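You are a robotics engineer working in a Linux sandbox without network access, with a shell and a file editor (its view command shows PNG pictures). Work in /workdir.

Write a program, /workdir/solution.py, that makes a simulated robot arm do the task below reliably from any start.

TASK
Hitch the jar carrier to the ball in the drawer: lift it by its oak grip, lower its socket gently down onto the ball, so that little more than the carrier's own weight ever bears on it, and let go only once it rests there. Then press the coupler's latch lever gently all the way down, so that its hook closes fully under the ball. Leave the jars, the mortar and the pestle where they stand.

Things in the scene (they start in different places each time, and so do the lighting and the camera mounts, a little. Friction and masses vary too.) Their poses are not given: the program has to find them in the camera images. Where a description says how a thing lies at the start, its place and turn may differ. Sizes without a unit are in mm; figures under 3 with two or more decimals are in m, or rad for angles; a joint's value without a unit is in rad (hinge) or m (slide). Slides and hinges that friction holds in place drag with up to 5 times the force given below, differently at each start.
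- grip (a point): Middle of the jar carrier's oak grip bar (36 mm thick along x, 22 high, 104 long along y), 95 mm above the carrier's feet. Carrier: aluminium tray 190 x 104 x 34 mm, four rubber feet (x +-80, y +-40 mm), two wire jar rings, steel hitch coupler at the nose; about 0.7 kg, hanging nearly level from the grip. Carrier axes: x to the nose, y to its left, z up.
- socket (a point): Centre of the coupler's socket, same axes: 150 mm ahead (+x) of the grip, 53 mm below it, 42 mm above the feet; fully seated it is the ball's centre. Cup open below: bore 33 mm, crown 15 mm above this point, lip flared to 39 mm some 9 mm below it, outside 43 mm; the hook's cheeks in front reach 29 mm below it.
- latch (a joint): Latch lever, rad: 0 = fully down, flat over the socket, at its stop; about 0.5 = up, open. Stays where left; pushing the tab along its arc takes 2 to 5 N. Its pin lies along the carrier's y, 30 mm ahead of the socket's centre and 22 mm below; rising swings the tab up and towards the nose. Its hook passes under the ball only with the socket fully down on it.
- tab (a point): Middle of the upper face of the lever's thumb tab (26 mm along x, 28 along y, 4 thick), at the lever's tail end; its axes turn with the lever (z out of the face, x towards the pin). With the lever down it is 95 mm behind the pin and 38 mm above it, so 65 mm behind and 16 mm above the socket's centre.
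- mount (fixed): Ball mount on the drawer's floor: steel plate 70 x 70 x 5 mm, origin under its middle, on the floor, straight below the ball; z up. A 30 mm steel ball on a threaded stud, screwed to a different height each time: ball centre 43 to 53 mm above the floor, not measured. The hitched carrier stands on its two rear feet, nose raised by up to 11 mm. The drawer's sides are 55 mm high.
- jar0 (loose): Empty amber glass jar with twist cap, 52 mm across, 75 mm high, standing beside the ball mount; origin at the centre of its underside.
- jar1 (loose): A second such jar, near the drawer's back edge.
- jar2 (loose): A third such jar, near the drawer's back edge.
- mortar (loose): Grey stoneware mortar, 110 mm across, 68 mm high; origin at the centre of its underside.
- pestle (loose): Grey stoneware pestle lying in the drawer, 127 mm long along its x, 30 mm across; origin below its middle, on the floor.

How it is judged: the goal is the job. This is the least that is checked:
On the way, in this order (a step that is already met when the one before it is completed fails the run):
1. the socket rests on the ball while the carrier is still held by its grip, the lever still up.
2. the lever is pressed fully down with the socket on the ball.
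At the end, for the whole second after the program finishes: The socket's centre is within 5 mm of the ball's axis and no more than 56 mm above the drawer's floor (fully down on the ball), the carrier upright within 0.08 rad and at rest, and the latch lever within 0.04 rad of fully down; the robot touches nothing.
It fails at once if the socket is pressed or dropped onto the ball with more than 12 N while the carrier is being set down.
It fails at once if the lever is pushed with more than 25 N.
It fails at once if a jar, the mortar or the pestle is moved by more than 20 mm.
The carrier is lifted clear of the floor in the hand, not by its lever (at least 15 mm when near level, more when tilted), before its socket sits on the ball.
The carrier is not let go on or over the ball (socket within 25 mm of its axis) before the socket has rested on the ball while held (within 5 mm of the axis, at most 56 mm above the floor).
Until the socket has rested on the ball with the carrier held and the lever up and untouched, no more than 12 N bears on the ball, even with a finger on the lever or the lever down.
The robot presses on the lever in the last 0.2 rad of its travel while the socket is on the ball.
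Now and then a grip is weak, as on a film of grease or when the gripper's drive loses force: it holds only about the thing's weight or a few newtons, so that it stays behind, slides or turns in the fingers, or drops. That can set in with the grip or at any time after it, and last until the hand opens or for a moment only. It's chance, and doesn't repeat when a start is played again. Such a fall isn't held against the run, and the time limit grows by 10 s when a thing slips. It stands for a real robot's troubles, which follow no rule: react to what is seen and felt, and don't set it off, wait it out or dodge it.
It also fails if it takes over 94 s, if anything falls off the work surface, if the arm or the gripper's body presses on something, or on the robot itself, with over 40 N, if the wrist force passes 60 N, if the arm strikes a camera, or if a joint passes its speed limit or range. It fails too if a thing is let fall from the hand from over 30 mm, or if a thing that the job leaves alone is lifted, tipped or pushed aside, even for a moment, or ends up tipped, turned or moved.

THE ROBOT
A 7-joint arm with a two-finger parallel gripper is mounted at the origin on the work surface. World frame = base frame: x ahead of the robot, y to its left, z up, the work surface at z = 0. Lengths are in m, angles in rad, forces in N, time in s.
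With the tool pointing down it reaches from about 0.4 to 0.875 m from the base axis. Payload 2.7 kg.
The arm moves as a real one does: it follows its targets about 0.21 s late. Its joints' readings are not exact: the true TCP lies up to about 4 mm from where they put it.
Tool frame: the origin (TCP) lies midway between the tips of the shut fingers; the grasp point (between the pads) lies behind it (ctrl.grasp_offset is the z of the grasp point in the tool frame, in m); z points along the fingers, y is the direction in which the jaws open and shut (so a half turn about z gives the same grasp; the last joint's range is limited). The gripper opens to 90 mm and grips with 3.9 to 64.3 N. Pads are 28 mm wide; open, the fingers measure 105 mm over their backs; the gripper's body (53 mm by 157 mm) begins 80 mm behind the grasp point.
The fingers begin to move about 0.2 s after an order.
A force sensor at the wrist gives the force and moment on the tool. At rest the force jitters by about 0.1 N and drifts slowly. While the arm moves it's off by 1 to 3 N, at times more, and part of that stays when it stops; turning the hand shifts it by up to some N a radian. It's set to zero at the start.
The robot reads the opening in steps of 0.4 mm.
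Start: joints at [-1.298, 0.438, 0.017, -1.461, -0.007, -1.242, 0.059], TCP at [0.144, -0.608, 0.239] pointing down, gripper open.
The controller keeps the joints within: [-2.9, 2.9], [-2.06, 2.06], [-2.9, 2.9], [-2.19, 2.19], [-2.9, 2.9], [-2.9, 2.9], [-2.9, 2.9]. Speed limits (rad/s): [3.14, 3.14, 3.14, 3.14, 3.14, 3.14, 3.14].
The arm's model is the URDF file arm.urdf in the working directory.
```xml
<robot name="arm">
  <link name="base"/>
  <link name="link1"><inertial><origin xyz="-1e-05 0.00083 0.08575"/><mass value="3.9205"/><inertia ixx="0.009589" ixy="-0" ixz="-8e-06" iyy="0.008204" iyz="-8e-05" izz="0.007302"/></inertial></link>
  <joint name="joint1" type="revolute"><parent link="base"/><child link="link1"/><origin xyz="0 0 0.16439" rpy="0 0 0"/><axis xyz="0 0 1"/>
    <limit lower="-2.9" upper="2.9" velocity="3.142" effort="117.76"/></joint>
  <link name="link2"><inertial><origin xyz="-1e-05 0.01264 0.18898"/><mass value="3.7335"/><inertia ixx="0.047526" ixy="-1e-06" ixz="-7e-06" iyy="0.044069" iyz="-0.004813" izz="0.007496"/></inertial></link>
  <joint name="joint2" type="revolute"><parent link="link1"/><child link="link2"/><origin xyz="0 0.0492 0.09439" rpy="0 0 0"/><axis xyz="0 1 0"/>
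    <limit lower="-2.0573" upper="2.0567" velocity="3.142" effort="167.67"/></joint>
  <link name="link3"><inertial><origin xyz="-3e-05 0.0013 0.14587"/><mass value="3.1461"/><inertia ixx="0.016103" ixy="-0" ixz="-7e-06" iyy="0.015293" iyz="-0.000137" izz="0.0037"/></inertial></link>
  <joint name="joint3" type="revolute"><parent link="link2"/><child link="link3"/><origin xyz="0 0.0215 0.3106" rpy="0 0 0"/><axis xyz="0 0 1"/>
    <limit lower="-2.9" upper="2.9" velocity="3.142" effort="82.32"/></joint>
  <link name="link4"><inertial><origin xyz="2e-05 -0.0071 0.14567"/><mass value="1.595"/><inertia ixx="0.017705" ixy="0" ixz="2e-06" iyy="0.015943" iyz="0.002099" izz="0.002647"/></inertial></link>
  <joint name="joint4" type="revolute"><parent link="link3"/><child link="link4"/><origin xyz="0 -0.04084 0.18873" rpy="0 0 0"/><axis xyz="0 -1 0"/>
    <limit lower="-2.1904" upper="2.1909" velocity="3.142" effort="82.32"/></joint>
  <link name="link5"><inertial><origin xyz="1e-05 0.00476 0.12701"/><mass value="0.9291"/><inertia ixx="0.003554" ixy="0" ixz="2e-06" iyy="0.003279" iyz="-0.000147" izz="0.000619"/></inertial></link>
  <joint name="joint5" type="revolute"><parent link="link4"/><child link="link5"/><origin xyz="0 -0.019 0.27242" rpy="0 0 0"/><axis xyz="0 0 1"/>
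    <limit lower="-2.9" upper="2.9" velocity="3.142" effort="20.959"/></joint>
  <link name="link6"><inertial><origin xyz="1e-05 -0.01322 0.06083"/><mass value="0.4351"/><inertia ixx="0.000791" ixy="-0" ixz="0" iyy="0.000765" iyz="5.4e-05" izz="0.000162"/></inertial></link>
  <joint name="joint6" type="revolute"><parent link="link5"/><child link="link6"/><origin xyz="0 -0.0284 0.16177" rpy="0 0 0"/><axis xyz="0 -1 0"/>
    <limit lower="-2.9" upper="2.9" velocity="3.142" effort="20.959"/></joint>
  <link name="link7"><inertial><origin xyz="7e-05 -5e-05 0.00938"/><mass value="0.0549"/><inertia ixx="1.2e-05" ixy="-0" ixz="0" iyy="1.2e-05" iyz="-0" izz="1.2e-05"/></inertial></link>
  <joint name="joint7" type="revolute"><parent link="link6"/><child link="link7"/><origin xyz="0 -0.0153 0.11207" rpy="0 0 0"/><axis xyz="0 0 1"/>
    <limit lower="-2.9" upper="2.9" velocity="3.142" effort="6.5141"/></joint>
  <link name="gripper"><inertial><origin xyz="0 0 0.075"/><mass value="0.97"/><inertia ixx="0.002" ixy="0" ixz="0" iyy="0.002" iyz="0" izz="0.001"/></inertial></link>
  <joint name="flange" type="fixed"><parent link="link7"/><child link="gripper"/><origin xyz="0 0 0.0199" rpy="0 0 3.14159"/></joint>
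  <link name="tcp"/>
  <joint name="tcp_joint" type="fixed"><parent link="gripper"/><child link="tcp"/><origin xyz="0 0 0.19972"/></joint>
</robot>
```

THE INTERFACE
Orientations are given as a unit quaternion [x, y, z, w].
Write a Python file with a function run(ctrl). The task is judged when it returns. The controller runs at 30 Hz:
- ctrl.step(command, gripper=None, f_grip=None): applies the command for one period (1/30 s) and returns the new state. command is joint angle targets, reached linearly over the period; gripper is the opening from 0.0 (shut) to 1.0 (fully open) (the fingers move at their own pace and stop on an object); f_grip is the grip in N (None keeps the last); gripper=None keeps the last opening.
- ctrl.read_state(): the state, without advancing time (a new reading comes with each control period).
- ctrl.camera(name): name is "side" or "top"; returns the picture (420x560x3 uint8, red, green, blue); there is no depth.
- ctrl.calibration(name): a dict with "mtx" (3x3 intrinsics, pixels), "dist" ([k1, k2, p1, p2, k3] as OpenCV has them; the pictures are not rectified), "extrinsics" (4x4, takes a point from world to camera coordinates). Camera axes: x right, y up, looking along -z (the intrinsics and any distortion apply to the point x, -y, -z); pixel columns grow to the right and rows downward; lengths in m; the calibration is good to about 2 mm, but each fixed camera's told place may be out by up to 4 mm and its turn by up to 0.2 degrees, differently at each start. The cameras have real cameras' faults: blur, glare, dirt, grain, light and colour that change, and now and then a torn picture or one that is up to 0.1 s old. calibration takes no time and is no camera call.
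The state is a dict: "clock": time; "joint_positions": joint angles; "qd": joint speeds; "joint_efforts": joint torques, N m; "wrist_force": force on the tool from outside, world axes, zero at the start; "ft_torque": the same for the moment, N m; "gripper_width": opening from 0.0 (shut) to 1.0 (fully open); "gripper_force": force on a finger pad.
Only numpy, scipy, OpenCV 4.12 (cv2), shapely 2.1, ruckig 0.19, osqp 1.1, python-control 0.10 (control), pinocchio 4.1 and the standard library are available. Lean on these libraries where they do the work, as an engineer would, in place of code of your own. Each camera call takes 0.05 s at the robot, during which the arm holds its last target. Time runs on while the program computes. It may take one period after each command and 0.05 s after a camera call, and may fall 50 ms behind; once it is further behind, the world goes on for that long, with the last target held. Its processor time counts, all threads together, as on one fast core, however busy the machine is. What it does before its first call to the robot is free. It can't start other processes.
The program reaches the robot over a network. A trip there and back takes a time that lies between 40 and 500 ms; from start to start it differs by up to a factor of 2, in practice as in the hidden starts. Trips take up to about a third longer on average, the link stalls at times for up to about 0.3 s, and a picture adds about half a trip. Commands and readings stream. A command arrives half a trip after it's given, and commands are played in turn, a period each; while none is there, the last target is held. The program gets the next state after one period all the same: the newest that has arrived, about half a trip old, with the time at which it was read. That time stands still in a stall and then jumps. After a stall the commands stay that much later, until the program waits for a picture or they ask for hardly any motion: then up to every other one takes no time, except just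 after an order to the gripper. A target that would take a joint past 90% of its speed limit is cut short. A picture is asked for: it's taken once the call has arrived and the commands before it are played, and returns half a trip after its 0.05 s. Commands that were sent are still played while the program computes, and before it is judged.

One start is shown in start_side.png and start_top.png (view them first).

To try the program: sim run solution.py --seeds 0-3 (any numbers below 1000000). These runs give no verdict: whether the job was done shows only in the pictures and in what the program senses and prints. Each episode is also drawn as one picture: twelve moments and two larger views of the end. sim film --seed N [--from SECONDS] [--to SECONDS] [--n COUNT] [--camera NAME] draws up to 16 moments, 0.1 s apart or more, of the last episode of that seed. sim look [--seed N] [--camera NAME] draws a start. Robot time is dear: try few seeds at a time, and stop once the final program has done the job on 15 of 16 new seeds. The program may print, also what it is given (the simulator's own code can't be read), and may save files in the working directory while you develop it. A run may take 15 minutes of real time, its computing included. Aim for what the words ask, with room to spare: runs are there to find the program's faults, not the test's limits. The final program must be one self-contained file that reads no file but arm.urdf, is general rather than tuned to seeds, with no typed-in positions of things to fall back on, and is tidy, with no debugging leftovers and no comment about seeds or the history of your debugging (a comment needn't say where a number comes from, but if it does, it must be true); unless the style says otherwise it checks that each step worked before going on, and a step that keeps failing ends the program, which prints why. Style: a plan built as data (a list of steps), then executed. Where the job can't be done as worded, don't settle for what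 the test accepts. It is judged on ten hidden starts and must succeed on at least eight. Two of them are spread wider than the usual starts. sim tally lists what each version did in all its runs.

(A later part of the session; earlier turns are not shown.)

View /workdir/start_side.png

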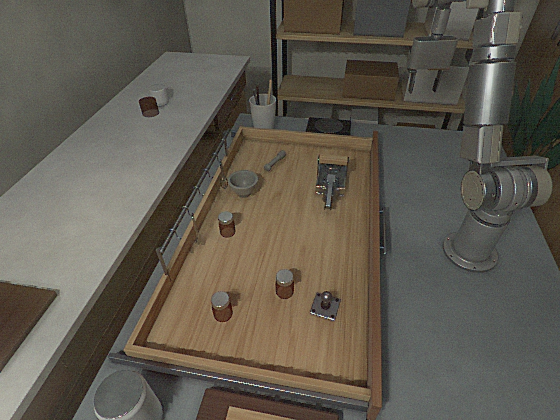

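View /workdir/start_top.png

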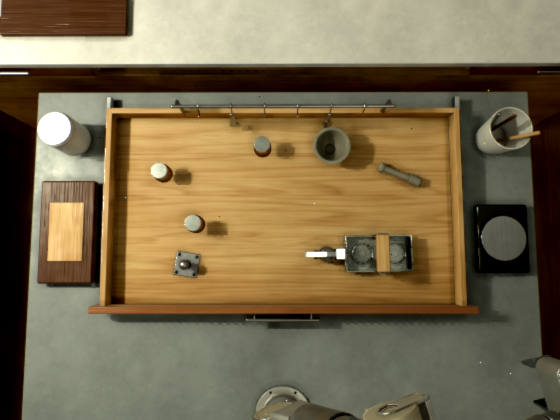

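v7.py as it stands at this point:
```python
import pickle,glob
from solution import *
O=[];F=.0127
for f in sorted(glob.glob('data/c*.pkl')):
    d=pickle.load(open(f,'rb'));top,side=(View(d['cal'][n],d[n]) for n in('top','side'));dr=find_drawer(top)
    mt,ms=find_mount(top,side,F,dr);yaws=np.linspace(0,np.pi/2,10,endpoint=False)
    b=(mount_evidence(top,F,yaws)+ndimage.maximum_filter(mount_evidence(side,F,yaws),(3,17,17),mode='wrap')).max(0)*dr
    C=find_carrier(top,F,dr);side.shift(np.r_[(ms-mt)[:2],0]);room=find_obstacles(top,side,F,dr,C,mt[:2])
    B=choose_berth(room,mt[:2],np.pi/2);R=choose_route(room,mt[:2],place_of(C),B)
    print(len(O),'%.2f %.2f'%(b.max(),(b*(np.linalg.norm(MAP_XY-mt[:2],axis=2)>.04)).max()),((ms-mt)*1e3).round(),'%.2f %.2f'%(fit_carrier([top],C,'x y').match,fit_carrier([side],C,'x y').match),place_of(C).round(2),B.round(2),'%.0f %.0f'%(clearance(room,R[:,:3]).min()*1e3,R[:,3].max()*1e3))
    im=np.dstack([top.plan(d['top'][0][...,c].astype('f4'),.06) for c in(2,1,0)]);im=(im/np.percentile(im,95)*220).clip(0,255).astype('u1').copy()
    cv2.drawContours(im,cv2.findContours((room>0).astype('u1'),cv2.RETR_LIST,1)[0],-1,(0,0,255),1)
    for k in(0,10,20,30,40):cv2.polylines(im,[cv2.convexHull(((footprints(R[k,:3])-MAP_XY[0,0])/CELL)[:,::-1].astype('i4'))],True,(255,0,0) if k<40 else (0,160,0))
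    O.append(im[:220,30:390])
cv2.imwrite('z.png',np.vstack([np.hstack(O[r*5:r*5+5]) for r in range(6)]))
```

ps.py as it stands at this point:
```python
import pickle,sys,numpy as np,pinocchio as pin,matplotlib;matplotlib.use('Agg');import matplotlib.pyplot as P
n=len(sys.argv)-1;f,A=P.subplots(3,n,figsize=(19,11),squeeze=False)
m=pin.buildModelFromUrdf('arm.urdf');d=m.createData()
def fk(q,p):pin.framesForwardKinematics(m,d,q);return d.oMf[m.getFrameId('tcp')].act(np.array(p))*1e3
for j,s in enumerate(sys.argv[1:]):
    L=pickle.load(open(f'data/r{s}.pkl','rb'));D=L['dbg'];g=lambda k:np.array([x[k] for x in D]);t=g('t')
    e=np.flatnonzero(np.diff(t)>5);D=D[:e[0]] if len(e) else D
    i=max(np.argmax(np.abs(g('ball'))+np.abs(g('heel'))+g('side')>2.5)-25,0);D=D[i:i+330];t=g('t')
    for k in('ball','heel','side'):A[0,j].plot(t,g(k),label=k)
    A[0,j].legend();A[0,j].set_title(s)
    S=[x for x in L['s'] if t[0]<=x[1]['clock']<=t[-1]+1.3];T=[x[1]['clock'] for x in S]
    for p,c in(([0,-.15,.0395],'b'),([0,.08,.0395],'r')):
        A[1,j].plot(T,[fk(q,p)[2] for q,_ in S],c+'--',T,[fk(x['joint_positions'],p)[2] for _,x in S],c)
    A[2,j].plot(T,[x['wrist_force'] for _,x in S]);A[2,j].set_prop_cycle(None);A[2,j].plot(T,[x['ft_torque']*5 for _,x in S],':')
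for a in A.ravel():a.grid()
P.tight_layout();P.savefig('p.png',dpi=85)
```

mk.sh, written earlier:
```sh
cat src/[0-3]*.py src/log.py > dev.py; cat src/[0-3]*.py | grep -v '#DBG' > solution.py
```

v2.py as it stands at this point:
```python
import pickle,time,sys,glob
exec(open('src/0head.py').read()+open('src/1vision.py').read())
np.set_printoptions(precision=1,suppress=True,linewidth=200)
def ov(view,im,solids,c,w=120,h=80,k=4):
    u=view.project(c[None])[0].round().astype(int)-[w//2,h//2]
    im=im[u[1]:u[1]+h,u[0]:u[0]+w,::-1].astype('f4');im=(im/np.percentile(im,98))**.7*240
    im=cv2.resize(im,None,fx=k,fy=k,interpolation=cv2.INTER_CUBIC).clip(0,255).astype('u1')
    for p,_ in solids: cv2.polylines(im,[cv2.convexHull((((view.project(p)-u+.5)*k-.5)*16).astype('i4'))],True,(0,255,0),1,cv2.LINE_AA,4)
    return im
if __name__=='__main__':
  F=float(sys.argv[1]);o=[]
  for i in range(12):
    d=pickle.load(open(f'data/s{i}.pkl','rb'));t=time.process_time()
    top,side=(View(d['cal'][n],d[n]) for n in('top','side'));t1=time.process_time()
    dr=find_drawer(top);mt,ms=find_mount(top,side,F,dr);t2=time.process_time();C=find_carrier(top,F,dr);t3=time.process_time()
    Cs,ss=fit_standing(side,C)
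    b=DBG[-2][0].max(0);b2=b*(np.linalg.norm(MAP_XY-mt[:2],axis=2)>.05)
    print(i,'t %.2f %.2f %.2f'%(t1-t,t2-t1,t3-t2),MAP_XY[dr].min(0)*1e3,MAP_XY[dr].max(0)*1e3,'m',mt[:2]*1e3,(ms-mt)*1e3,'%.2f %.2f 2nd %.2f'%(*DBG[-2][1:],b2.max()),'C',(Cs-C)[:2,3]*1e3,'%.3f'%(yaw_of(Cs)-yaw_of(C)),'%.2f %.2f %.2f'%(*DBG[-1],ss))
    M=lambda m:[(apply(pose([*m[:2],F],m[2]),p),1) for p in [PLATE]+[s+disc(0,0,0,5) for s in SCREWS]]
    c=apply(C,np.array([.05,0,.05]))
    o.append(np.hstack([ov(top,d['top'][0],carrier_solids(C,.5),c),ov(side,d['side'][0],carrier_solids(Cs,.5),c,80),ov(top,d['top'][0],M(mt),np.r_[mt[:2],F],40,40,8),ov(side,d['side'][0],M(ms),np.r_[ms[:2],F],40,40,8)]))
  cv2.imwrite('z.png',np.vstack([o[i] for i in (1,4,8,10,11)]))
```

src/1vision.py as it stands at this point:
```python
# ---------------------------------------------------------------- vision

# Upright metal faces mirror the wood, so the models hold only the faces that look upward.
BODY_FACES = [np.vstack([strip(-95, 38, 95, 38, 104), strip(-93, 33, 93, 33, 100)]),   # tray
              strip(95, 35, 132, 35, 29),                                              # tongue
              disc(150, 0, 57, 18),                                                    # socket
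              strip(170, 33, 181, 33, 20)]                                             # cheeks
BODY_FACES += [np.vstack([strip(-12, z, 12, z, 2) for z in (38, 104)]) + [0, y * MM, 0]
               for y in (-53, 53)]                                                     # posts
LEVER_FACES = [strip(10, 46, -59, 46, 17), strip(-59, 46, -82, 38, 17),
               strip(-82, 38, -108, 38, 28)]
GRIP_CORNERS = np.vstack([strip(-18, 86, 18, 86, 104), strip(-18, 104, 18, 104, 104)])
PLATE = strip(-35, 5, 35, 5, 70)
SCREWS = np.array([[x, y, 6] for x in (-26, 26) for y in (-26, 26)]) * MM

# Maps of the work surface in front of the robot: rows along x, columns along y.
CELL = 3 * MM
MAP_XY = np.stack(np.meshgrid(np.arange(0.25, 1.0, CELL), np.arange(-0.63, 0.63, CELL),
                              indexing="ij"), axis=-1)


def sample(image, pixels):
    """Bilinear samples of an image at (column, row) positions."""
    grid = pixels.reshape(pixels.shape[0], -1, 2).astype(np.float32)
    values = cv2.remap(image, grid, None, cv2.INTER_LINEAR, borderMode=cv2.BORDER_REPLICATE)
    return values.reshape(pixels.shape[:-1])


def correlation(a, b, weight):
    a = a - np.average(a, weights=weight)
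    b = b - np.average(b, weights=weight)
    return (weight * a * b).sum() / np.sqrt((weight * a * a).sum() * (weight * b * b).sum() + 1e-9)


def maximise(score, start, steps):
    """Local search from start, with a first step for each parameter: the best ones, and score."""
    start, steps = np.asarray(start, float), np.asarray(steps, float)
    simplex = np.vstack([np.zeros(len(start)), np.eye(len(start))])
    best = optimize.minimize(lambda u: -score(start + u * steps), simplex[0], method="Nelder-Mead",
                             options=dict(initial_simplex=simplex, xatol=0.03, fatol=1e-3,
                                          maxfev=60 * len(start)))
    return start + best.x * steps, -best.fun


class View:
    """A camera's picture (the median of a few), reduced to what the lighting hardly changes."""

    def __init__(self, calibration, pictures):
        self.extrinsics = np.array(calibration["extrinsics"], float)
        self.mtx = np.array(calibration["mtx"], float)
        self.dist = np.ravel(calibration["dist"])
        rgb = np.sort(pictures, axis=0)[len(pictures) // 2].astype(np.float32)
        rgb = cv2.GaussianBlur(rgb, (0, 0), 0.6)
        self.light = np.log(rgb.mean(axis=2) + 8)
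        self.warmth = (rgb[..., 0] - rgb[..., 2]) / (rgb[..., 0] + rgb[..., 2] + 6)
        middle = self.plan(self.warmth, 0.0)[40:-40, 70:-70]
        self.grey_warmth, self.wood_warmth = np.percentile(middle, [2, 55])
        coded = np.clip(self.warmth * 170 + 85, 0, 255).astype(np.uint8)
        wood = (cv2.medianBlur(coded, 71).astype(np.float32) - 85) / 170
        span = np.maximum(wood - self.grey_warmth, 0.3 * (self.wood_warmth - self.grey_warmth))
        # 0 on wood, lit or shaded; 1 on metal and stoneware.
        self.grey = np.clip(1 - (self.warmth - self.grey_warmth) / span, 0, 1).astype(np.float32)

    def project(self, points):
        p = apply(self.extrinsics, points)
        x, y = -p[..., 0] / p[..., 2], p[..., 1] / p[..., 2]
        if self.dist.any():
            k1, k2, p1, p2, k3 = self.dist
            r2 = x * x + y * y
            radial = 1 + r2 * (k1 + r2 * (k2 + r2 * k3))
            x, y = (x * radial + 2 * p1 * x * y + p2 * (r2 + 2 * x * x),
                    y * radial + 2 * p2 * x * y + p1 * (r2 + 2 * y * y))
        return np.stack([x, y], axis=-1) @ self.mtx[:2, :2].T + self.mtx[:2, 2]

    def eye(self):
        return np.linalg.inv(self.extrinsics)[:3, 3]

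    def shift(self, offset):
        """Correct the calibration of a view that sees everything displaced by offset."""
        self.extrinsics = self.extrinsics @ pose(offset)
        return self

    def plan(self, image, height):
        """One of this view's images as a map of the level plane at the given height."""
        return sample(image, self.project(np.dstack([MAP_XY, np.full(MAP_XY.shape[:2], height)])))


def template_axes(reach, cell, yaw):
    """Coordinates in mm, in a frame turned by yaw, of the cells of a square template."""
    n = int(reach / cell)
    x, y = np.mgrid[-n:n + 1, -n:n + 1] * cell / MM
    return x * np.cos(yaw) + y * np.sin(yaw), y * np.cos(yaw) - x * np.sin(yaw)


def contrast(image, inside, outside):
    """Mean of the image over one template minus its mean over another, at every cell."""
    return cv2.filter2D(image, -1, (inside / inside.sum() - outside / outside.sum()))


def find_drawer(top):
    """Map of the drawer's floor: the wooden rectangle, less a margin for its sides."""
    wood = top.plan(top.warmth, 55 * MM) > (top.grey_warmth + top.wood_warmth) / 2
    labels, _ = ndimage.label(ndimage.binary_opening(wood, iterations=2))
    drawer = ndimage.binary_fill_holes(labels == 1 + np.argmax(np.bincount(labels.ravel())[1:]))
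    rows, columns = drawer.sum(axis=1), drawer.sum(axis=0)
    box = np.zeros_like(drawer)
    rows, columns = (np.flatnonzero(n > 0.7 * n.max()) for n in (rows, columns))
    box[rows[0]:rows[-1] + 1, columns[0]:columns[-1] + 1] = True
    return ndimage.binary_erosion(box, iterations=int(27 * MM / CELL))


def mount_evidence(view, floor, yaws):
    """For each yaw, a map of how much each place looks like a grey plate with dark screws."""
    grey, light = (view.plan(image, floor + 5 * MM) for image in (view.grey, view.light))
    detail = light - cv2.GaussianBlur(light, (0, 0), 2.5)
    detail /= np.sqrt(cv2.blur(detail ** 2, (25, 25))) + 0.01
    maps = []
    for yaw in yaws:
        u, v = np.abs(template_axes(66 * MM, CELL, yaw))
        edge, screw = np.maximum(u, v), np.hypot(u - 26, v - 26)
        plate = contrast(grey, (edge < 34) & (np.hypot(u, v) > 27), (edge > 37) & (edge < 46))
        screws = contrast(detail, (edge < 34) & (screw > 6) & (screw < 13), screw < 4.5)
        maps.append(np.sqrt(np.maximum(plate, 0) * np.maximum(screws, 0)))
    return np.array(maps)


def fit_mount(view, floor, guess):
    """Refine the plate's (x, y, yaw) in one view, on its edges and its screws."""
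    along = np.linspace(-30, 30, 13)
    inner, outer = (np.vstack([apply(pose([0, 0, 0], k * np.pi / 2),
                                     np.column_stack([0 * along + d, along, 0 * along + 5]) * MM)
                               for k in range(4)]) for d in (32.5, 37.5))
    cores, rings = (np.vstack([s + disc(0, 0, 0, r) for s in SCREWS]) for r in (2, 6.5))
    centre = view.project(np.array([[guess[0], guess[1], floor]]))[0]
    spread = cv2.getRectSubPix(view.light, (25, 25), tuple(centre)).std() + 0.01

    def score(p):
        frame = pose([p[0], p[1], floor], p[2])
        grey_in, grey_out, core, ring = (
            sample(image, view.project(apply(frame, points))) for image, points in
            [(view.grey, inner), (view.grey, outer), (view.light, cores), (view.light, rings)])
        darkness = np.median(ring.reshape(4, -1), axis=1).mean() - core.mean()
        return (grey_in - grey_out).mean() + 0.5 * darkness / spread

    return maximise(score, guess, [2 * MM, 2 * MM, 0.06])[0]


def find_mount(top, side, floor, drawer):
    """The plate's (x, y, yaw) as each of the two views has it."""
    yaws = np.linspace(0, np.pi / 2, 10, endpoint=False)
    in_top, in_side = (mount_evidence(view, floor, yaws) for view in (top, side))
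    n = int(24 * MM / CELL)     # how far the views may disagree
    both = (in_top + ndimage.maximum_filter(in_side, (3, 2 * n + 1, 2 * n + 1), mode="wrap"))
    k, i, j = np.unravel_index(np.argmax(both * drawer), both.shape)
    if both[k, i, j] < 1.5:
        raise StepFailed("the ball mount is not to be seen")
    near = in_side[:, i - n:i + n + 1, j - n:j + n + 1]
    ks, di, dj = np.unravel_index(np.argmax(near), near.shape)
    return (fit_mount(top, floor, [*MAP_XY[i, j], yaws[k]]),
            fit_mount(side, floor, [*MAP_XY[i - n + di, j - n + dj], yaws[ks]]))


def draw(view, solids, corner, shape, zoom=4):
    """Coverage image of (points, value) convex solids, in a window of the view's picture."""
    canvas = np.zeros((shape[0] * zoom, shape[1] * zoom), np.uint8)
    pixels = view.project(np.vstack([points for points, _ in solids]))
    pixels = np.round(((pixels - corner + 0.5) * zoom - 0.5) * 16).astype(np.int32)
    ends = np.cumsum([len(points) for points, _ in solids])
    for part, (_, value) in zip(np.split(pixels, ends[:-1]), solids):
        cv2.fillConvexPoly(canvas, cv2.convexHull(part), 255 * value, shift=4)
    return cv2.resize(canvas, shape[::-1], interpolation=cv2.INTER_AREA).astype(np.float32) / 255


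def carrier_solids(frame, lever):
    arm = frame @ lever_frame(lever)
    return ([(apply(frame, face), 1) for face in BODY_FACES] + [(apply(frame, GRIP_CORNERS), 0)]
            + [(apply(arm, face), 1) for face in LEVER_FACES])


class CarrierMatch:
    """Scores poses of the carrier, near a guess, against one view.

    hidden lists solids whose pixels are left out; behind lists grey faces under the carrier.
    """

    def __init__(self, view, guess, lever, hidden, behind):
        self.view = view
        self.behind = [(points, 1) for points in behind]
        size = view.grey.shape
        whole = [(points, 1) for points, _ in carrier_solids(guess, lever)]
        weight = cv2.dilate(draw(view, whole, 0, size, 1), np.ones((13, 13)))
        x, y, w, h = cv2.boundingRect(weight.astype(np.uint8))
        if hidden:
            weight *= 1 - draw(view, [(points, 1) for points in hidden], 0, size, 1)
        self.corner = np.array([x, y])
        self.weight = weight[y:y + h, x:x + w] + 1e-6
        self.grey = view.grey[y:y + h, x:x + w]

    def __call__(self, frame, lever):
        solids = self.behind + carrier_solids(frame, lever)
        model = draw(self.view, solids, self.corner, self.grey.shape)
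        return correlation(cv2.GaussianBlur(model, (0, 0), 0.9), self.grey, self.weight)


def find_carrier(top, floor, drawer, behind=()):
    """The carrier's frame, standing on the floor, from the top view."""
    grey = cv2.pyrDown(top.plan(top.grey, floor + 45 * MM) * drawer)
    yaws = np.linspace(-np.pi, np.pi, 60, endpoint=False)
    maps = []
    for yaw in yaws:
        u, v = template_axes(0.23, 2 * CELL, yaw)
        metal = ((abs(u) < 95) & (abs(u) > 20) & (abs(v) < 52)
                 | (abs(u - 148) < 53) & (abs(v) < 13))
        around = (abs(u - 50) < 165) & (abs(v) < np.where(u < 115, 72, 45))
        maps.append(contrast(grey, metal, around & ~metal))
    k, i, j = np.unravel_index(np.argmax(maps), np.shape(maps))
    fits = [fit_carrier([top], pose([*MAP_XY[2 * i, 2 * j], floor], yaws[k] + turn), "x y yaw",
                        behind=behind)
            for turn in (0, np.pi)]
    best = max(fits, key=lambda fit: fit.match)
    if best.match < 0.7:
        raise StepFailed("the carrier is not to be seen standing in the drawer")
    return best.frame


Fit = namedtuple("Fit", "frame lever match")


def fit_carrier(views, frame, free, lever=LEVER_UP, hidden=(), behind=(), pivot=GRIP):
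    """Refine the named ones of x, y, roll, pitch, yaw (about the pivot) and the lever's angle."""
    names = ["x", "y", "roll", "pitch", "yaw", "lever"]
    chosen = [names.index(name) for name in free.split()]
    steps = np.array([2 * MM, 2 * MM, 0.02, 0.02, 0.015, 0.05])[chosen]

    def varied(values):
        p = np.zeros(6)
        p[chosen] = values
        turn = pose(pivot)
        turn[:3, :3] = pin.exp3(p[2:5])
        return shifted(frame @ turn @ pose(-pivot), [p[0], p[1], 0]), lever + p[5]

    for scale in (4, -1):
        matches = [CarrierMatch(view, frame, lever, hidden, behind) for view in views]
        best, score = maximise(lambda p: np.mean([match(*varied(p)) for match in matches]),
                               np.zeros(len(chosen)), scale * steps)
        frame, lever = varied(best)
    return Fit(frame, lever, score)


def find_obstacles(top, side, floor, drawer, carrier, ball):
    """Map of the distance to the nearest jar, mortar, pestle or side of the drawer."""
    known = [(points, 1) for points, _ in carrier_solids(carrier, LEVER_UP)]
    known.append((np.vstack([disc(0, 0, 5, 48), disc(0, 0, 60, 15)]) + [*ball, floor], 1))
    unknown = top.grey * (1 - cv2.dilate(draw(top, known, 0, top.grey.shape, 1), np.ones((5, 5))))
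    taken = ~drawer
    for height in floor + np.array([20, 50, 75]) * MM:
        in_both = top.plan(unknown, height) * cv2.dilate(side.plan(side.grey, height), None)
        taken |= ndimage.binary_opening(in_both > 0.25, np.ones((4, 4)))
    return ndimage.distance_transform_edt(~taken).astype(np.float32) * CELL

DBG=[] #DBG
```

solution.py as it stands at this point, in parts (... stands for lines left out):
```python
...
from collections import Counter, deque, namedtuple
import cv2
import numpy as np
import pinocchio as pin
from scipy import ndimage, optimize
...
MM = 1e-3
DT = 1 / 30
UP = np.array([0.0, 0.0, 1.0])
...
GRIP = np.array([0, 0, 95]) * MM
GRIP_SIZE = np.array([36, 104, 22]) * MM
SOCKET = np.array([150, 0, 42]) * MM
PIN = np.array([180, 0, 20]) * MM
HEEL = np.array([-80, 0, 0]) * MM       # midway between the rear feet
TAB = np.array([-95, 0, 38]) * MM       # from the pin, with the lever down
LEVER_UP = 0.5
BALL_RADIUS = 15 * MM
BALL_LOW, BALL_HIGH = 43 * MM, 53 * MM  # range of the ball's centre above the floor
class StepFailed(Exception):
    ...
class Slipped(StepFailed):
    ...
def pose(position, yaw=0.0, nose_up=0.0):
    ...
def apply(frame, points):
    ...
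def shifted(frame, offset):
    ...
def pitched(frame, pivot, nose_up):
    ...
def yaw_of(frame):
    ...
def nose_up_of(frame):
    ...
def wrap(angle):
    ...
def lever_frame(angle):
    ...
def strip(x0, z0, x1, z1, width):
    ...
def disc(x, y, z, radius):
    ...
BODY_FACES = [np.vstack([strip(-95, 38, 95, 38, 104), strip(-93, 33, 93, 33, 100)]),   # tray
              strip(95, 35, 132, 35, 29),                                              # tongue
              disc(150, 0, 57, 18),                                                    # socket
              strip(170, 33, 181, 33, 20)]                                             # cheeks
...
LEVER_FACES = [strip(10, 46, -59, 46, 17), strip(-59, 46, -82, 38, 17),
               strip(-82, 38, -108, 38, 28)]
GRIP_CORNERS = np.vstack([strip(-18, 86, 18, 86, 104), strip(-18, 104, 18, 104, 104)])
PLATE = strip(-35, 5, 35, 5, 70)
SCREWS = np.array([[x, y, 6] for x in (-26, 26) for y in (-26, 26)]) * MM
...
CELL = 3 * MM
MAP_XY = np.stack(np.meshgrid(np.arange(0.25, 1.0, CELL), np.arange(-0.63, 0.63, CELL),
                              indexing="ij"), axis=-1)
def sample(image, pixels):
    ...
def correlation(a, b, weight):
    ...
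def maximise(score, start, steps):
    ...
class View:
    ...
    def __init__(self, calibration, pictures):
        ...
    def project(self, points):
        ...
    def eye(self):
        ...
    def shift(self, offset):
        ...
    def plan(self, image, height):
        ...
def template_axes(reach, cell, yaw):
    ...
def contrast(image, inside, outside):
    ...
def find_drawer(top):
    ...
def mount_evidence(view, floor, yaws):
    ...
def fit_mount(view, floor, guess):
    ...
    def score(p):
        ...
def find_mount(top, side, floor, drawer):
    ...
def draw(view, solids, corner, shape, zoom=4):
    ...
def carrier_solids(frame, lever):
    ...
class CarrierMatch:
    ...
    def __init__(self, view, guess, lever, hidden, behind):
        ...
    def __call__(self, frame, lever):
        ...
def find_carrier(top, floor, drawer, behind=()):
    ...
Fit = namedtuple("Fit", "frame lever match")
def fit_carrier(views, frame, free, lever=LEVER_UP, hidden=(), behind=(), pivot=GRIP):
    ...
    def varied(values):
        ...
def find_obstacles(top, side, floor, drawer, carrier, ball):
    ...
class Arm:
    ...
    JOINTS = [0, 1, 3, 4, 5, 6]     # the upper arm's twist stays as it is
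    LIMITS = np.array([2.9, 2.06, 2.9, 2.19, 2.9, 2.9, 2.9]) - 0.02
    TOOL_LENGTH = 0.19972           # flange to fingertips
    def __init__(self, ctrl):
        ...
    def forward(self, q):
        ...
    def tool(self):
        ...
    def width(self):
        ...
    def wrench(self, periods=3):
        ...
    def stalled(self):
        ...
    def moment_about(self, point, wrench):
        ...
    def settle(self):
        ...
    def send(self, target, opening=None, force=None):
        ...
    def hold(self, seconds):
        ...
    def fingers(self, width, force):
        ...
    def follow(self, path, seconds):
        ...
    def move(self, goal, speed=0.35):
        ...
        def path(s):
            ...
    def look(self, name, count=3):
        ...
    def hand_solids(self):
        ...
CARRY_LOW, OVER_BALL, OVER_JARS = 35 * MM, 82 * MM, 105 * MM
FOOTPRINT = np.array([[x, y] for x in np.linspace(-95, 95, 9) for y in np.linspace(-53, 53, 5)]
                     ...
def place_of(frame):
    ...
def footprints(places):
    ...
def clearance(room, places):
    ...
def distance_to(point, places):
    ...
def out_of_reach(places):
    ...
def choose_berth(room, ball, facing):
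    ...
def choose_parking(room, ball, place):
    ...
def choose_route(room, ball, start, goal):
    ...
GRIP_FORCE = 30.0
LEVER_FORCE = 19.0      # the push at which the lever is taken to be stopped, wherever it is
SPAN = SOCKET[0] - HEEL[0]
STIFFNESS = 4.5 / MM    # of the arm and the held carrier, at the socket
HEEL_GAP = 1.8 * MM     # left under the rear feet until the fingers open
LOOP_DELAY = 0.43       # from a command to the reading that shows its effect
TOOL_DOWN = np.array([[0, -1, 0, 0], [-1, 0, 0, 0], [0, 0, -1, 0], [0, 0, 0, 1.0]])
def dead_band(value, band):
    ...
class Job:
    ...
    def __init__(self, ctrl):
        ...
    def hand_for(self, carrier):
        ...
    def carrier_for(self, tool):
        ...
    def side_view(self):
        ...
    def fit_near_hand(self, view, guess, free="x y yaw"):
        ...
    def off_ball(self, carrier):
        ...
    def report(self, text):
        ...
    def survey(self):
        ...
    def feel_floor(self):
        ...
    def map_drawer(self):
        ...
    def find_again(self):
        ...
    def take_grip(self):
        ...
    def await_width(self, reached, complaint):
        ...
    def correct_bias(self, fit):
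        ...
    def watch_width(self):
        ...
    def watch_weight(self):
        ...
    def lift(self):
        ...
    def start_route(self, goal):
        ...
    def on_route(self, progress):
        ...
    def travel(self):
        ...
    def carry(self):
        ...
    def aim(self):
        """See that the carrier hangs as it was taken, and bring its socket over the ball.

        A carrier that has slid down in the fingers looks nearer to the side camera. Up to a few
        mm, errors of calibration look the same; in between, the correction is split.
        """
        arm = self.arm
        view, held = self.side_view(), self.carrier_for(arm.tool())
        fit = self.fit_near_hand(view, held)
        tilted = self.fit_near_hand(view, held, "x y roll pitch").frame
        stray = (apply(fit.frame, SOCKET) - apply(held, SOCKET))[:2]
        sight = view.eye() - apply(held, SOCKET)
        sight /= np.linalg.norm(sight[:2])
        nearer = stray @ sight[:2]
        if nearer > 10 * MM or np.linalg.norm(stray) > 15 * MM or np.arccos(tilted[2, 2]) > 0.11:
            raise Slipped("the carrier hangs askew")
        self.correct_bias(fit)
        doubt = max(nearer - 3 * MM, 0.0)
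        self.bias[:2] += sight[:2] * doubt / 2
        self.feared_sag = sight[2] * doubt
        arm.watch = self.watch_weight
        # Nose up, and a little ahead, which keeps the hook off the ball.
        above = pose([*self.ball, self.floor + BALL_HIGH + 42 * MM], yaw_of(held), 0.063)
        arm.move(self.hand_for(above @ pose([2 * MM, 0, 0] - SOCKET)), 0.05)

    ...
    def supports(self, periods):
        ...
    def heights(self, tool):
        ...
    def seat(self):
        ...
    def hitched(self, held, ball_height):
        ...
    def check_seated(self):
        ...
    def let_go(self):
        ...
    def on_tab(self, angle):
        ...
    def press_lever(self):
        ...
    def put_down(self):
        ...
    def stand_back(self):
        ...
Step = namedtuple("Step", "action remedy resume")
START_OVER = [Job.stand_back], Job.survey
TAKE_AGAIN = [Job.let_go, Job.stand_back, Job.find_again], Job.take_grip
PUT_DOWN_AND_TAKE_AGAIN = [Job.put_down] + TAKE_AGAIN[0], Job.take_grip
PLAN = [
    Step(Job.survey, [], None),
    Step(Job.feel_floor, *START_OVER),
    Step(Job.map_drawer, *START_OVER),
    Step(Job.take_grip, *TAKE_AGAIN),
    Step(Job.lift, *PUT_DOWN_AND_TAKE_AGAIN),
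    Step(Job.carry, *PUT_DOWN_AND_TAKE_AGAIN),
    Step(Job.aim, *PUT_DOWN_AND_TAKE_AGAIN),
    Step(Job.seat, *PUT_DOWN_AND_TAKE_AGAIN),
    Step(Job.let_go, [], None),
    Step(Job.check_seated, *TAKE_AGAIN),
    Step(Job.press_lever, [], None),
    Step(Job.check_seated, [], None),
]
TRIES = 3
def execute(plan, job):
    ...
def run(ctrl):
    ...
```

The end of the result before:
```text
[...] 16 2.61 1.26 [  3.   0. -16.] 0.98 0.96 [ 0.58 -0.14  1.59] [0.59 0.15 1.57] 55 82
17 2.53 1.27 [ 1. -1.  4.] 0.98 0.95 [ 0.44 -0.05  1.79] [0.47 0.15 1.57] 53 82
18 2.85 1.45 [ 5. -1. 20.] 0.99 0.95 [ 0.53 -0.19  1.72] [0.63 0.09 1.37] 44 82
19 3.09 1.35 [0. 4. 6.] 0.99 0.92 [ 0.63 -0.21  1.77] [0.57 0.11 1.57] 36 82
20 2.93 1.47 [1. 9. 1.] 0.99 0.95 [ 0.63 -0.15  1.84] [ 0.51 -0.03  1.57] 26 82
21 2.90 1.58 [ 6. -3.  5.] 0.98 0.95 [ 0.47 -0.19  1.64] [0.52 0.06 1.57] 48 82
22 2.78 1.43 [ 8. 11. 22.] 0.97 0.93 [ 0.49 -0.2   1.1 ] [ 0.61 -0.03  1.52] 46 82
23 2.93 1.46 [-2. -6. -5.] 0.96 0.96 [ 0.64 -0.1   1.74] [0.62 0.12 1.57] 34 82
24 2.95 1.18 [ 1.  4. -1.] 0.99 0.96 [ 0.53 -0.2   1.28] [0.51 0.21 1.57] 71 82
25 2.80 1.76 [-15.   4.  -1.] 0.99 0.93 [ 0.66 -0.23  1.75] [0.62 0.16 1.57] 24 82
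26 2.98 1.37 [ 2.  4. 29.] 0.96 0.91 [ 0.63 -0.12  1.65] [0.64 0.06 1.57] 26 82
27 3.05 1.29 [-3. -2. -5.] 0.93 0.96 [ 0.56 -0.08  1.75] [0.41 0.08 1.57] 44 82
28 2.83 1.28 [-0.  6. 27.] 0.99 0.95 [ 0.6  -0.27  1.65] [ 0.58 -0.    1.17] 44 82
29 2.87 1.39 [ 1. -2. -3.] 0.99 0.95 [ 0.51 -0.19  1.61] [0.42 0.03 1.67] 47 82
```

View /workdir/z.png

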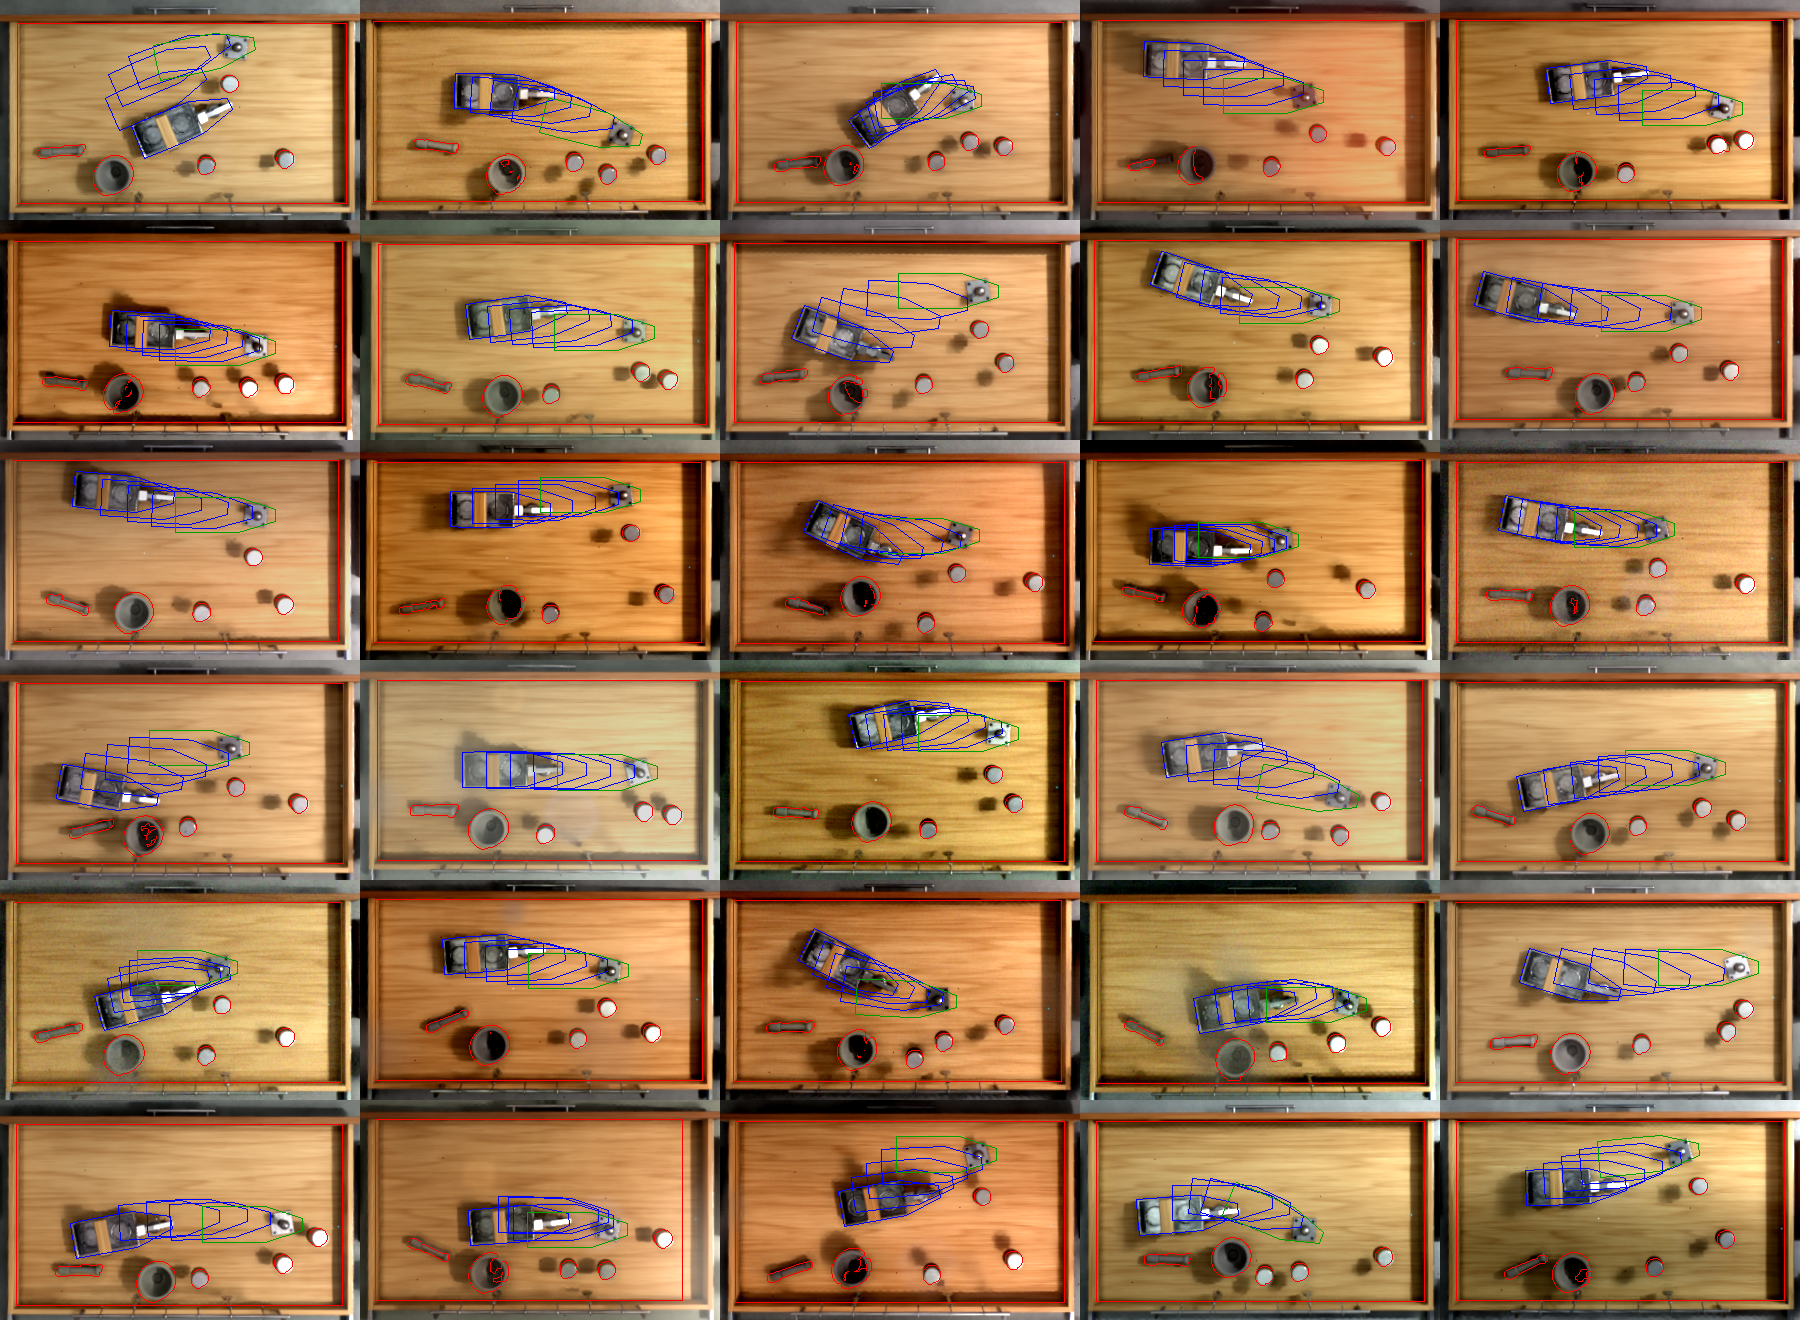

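```bash
cd /workdir; python - <<'E'
def rep(a,b):
    global s
    assert a in s,a
    s=s.replace(a,b)
s=open('src/1vision.py').read()
rep("    detail = light - cv2","    grey /= np.maximum(ndimage.maximum_filter(cv2.blur(grey, (5, 5)), 25), 0.4)   # undo glare\n    detail = light - cv2")
rep('''        u, v = np.abs(template_axes(66 * MM, CELL, yaw))
''','''        x, y = template_axes(66 * MM, CELL, yaw)
        u, v = abs(x), abs(y)
''')
rep('''        screws = contrast(detail, (edge < 34) & (screw > 6) & (screw < 13), screw < 4.5)
''','''        ring, core = (edge < 34) & (screw > 6) & (screw < 13), screw < 4.5
        screws = np.min([contrast(detail, ring & half, core & half)
                         for half in (x > 0, x < 0, y > 0, y < 0)], axis=0)
''')
rep("both[k, i, j] < 1.5","both[k, i, j] < 1.3")
open('src/1vision.py','w').write(s)
E
sh mk.sh; python v7.py | cut -c1-30 | paste - - -
cat > off.sh <<'E'
sed "s/pose(\[2 \* MM, 0, 0\] - SOCKET)/pose(np.array([$2,0])*MM - SOCKET)/" dev.py > inj$1.py; sim run inj$1.py --seeds $1 > o$1.txt 2>&1
mv data/L$(awk '/LOG/{print $2}' o$1.txt).pkl data/r$1.pkl; echo "== $2"; grep -v LOG o$1.txt; rm inj$1.py o$1.txt
E
sh off.sh 24 "-5,0"; sh off.sh 25 "8,5"; python ps.py 24 25
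```

View /workdir/p.png

```text
0 2.76 1.40 [-1. -6.  5.] 0.98	1 2.52 1.22 [2. 9. 7.] 0.98 0.	2 2.95 0.85 [-1. -0. -9.] 0.99
3 1.83 1.08 [ -4.  -2. -24.] 0	4 2.17 1.02 [ 2.  2. 19.] 0.98	5 2.32 1.17 [ 2.  4. -0.] 0.97
6 2.29 1.28 [-8. -6. 12.] 0.98	7 3.14 1.60 [-3. 12.  4.] 0.98	8 2.39 1.30 [ 4.  8. 12.] 0.99
9 2.81 1.54 [15. -7. -1.] 0.98	10 2.57 1.33 [ 1. 15. -4.] 0.9	11 2.62 1.41 [5. 7. 6.] 0.97 0
12 3.02 1.36 [-2. -6.  8.] 0.9	13 2.99 1.17 [  1.   6. -25.] 	14 2.51 1.02 [-1. -1.  1.] 0.9
15 2.54 1.22 [-3.  1. 25.] 0.9	16 2.37 0.98 [  3.   0. -14.] 	17 2.32 1.11 [ 1. -1.  4.] 0.9
18 2.70 1.30 [ 5. -1. 20.] 0.9	19 2.92 1.20 [0. 4. 6.] 0.99 0	20 2.75 1.27 [1. 9. 1.] 0.99 0
21 2.68 1.41 [ 6. -3.  5.] 0.9	22 2.79 1.38 [ 8. 11. 22.] 0.9	23 2.68 1.35 [-2. -6. -5.] 0.9
24 2.74 0.95 [  1.   4. -13.] 	25 2.53 1.64 [-15.   4.  -1.] 	26 2.71 1.07 [ 2.  4. 29.] 0.9
27 2.64 1.04 [-3. -2. -5.] 0.9	28 2.69 1.09 [-0.  6. 27.] 0.9	29 2.62 1.25 [ 1. -2. -1.] 0.9
== -5,0
seed 24: ran (58.73 s, 1.4 s of it while the program computed)
  peaks (forces smoothed over 0.04 s; joint_speed as a share of its limit): {'wrist_N': 14.9, 'joint_speed': 0.3}
  printed:
    floor 16.3 12.8
    bias err [ 5.8 -7.3 -0.2] 0.95
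    weight 7.7 berth [0.46 0.11 1.57 0.08] clear 0.045076538
    tilt [-0.026 -0.002] stray [-0.9  1.2]
    bias err [ 0.9 -1.2  0. ] 0.91
    41.8 seated [ 0.8  2.1 48.1] heel 2.0 sag 0.0 peak 5.2
    seen seated [0.4 0.3] 0.8697362542152405
    press angle -0.028 short -0.4 drag 10.0
    press peak 15.0
    seen seated [ 0.7 -1.9] 0.8561990261077881
     56.5 s  the carrier is hitched and latched
seed 24 drawn, picture: /workdir/pics/film_73_24.png
1 run
== 8,5
seed 25: ran (61.58 s, 1.4 s of it while the program computed)
  peaks (forces smoothed over 0.04 s; joint_speed as a share of its limit): {'wrist_N': 10.49, 'joint_speed': 0.35}
  printed:
    floor 8.2 12.5
    bias err [ 1.7  1.9 -0.1] 0.93
    weight 7.3 berth [0.41 0.12 1.77 0.08] clear 0.039187502
    tilt [0.003 0.01 ] stray [0.4 2.7]
    bias err [-0.4 -2.7  0. ] 0.92
    45.2 seated [ 0.4  1.3 42.1] heel 1.9 sag 0.0 peak 8.2
    seen seated [0.1 0.3] 0.9206728339195251
    press angle -0.017 short -0.7 drag 4.7
    press peak 10.5
    seen seated [-1.3 -0.3] 0.8893182873725891
     59.3 s  the carrier is hitched and latched
seed 25 drawn, picture: /workdir/pics/film_74_25.png
1 run
```

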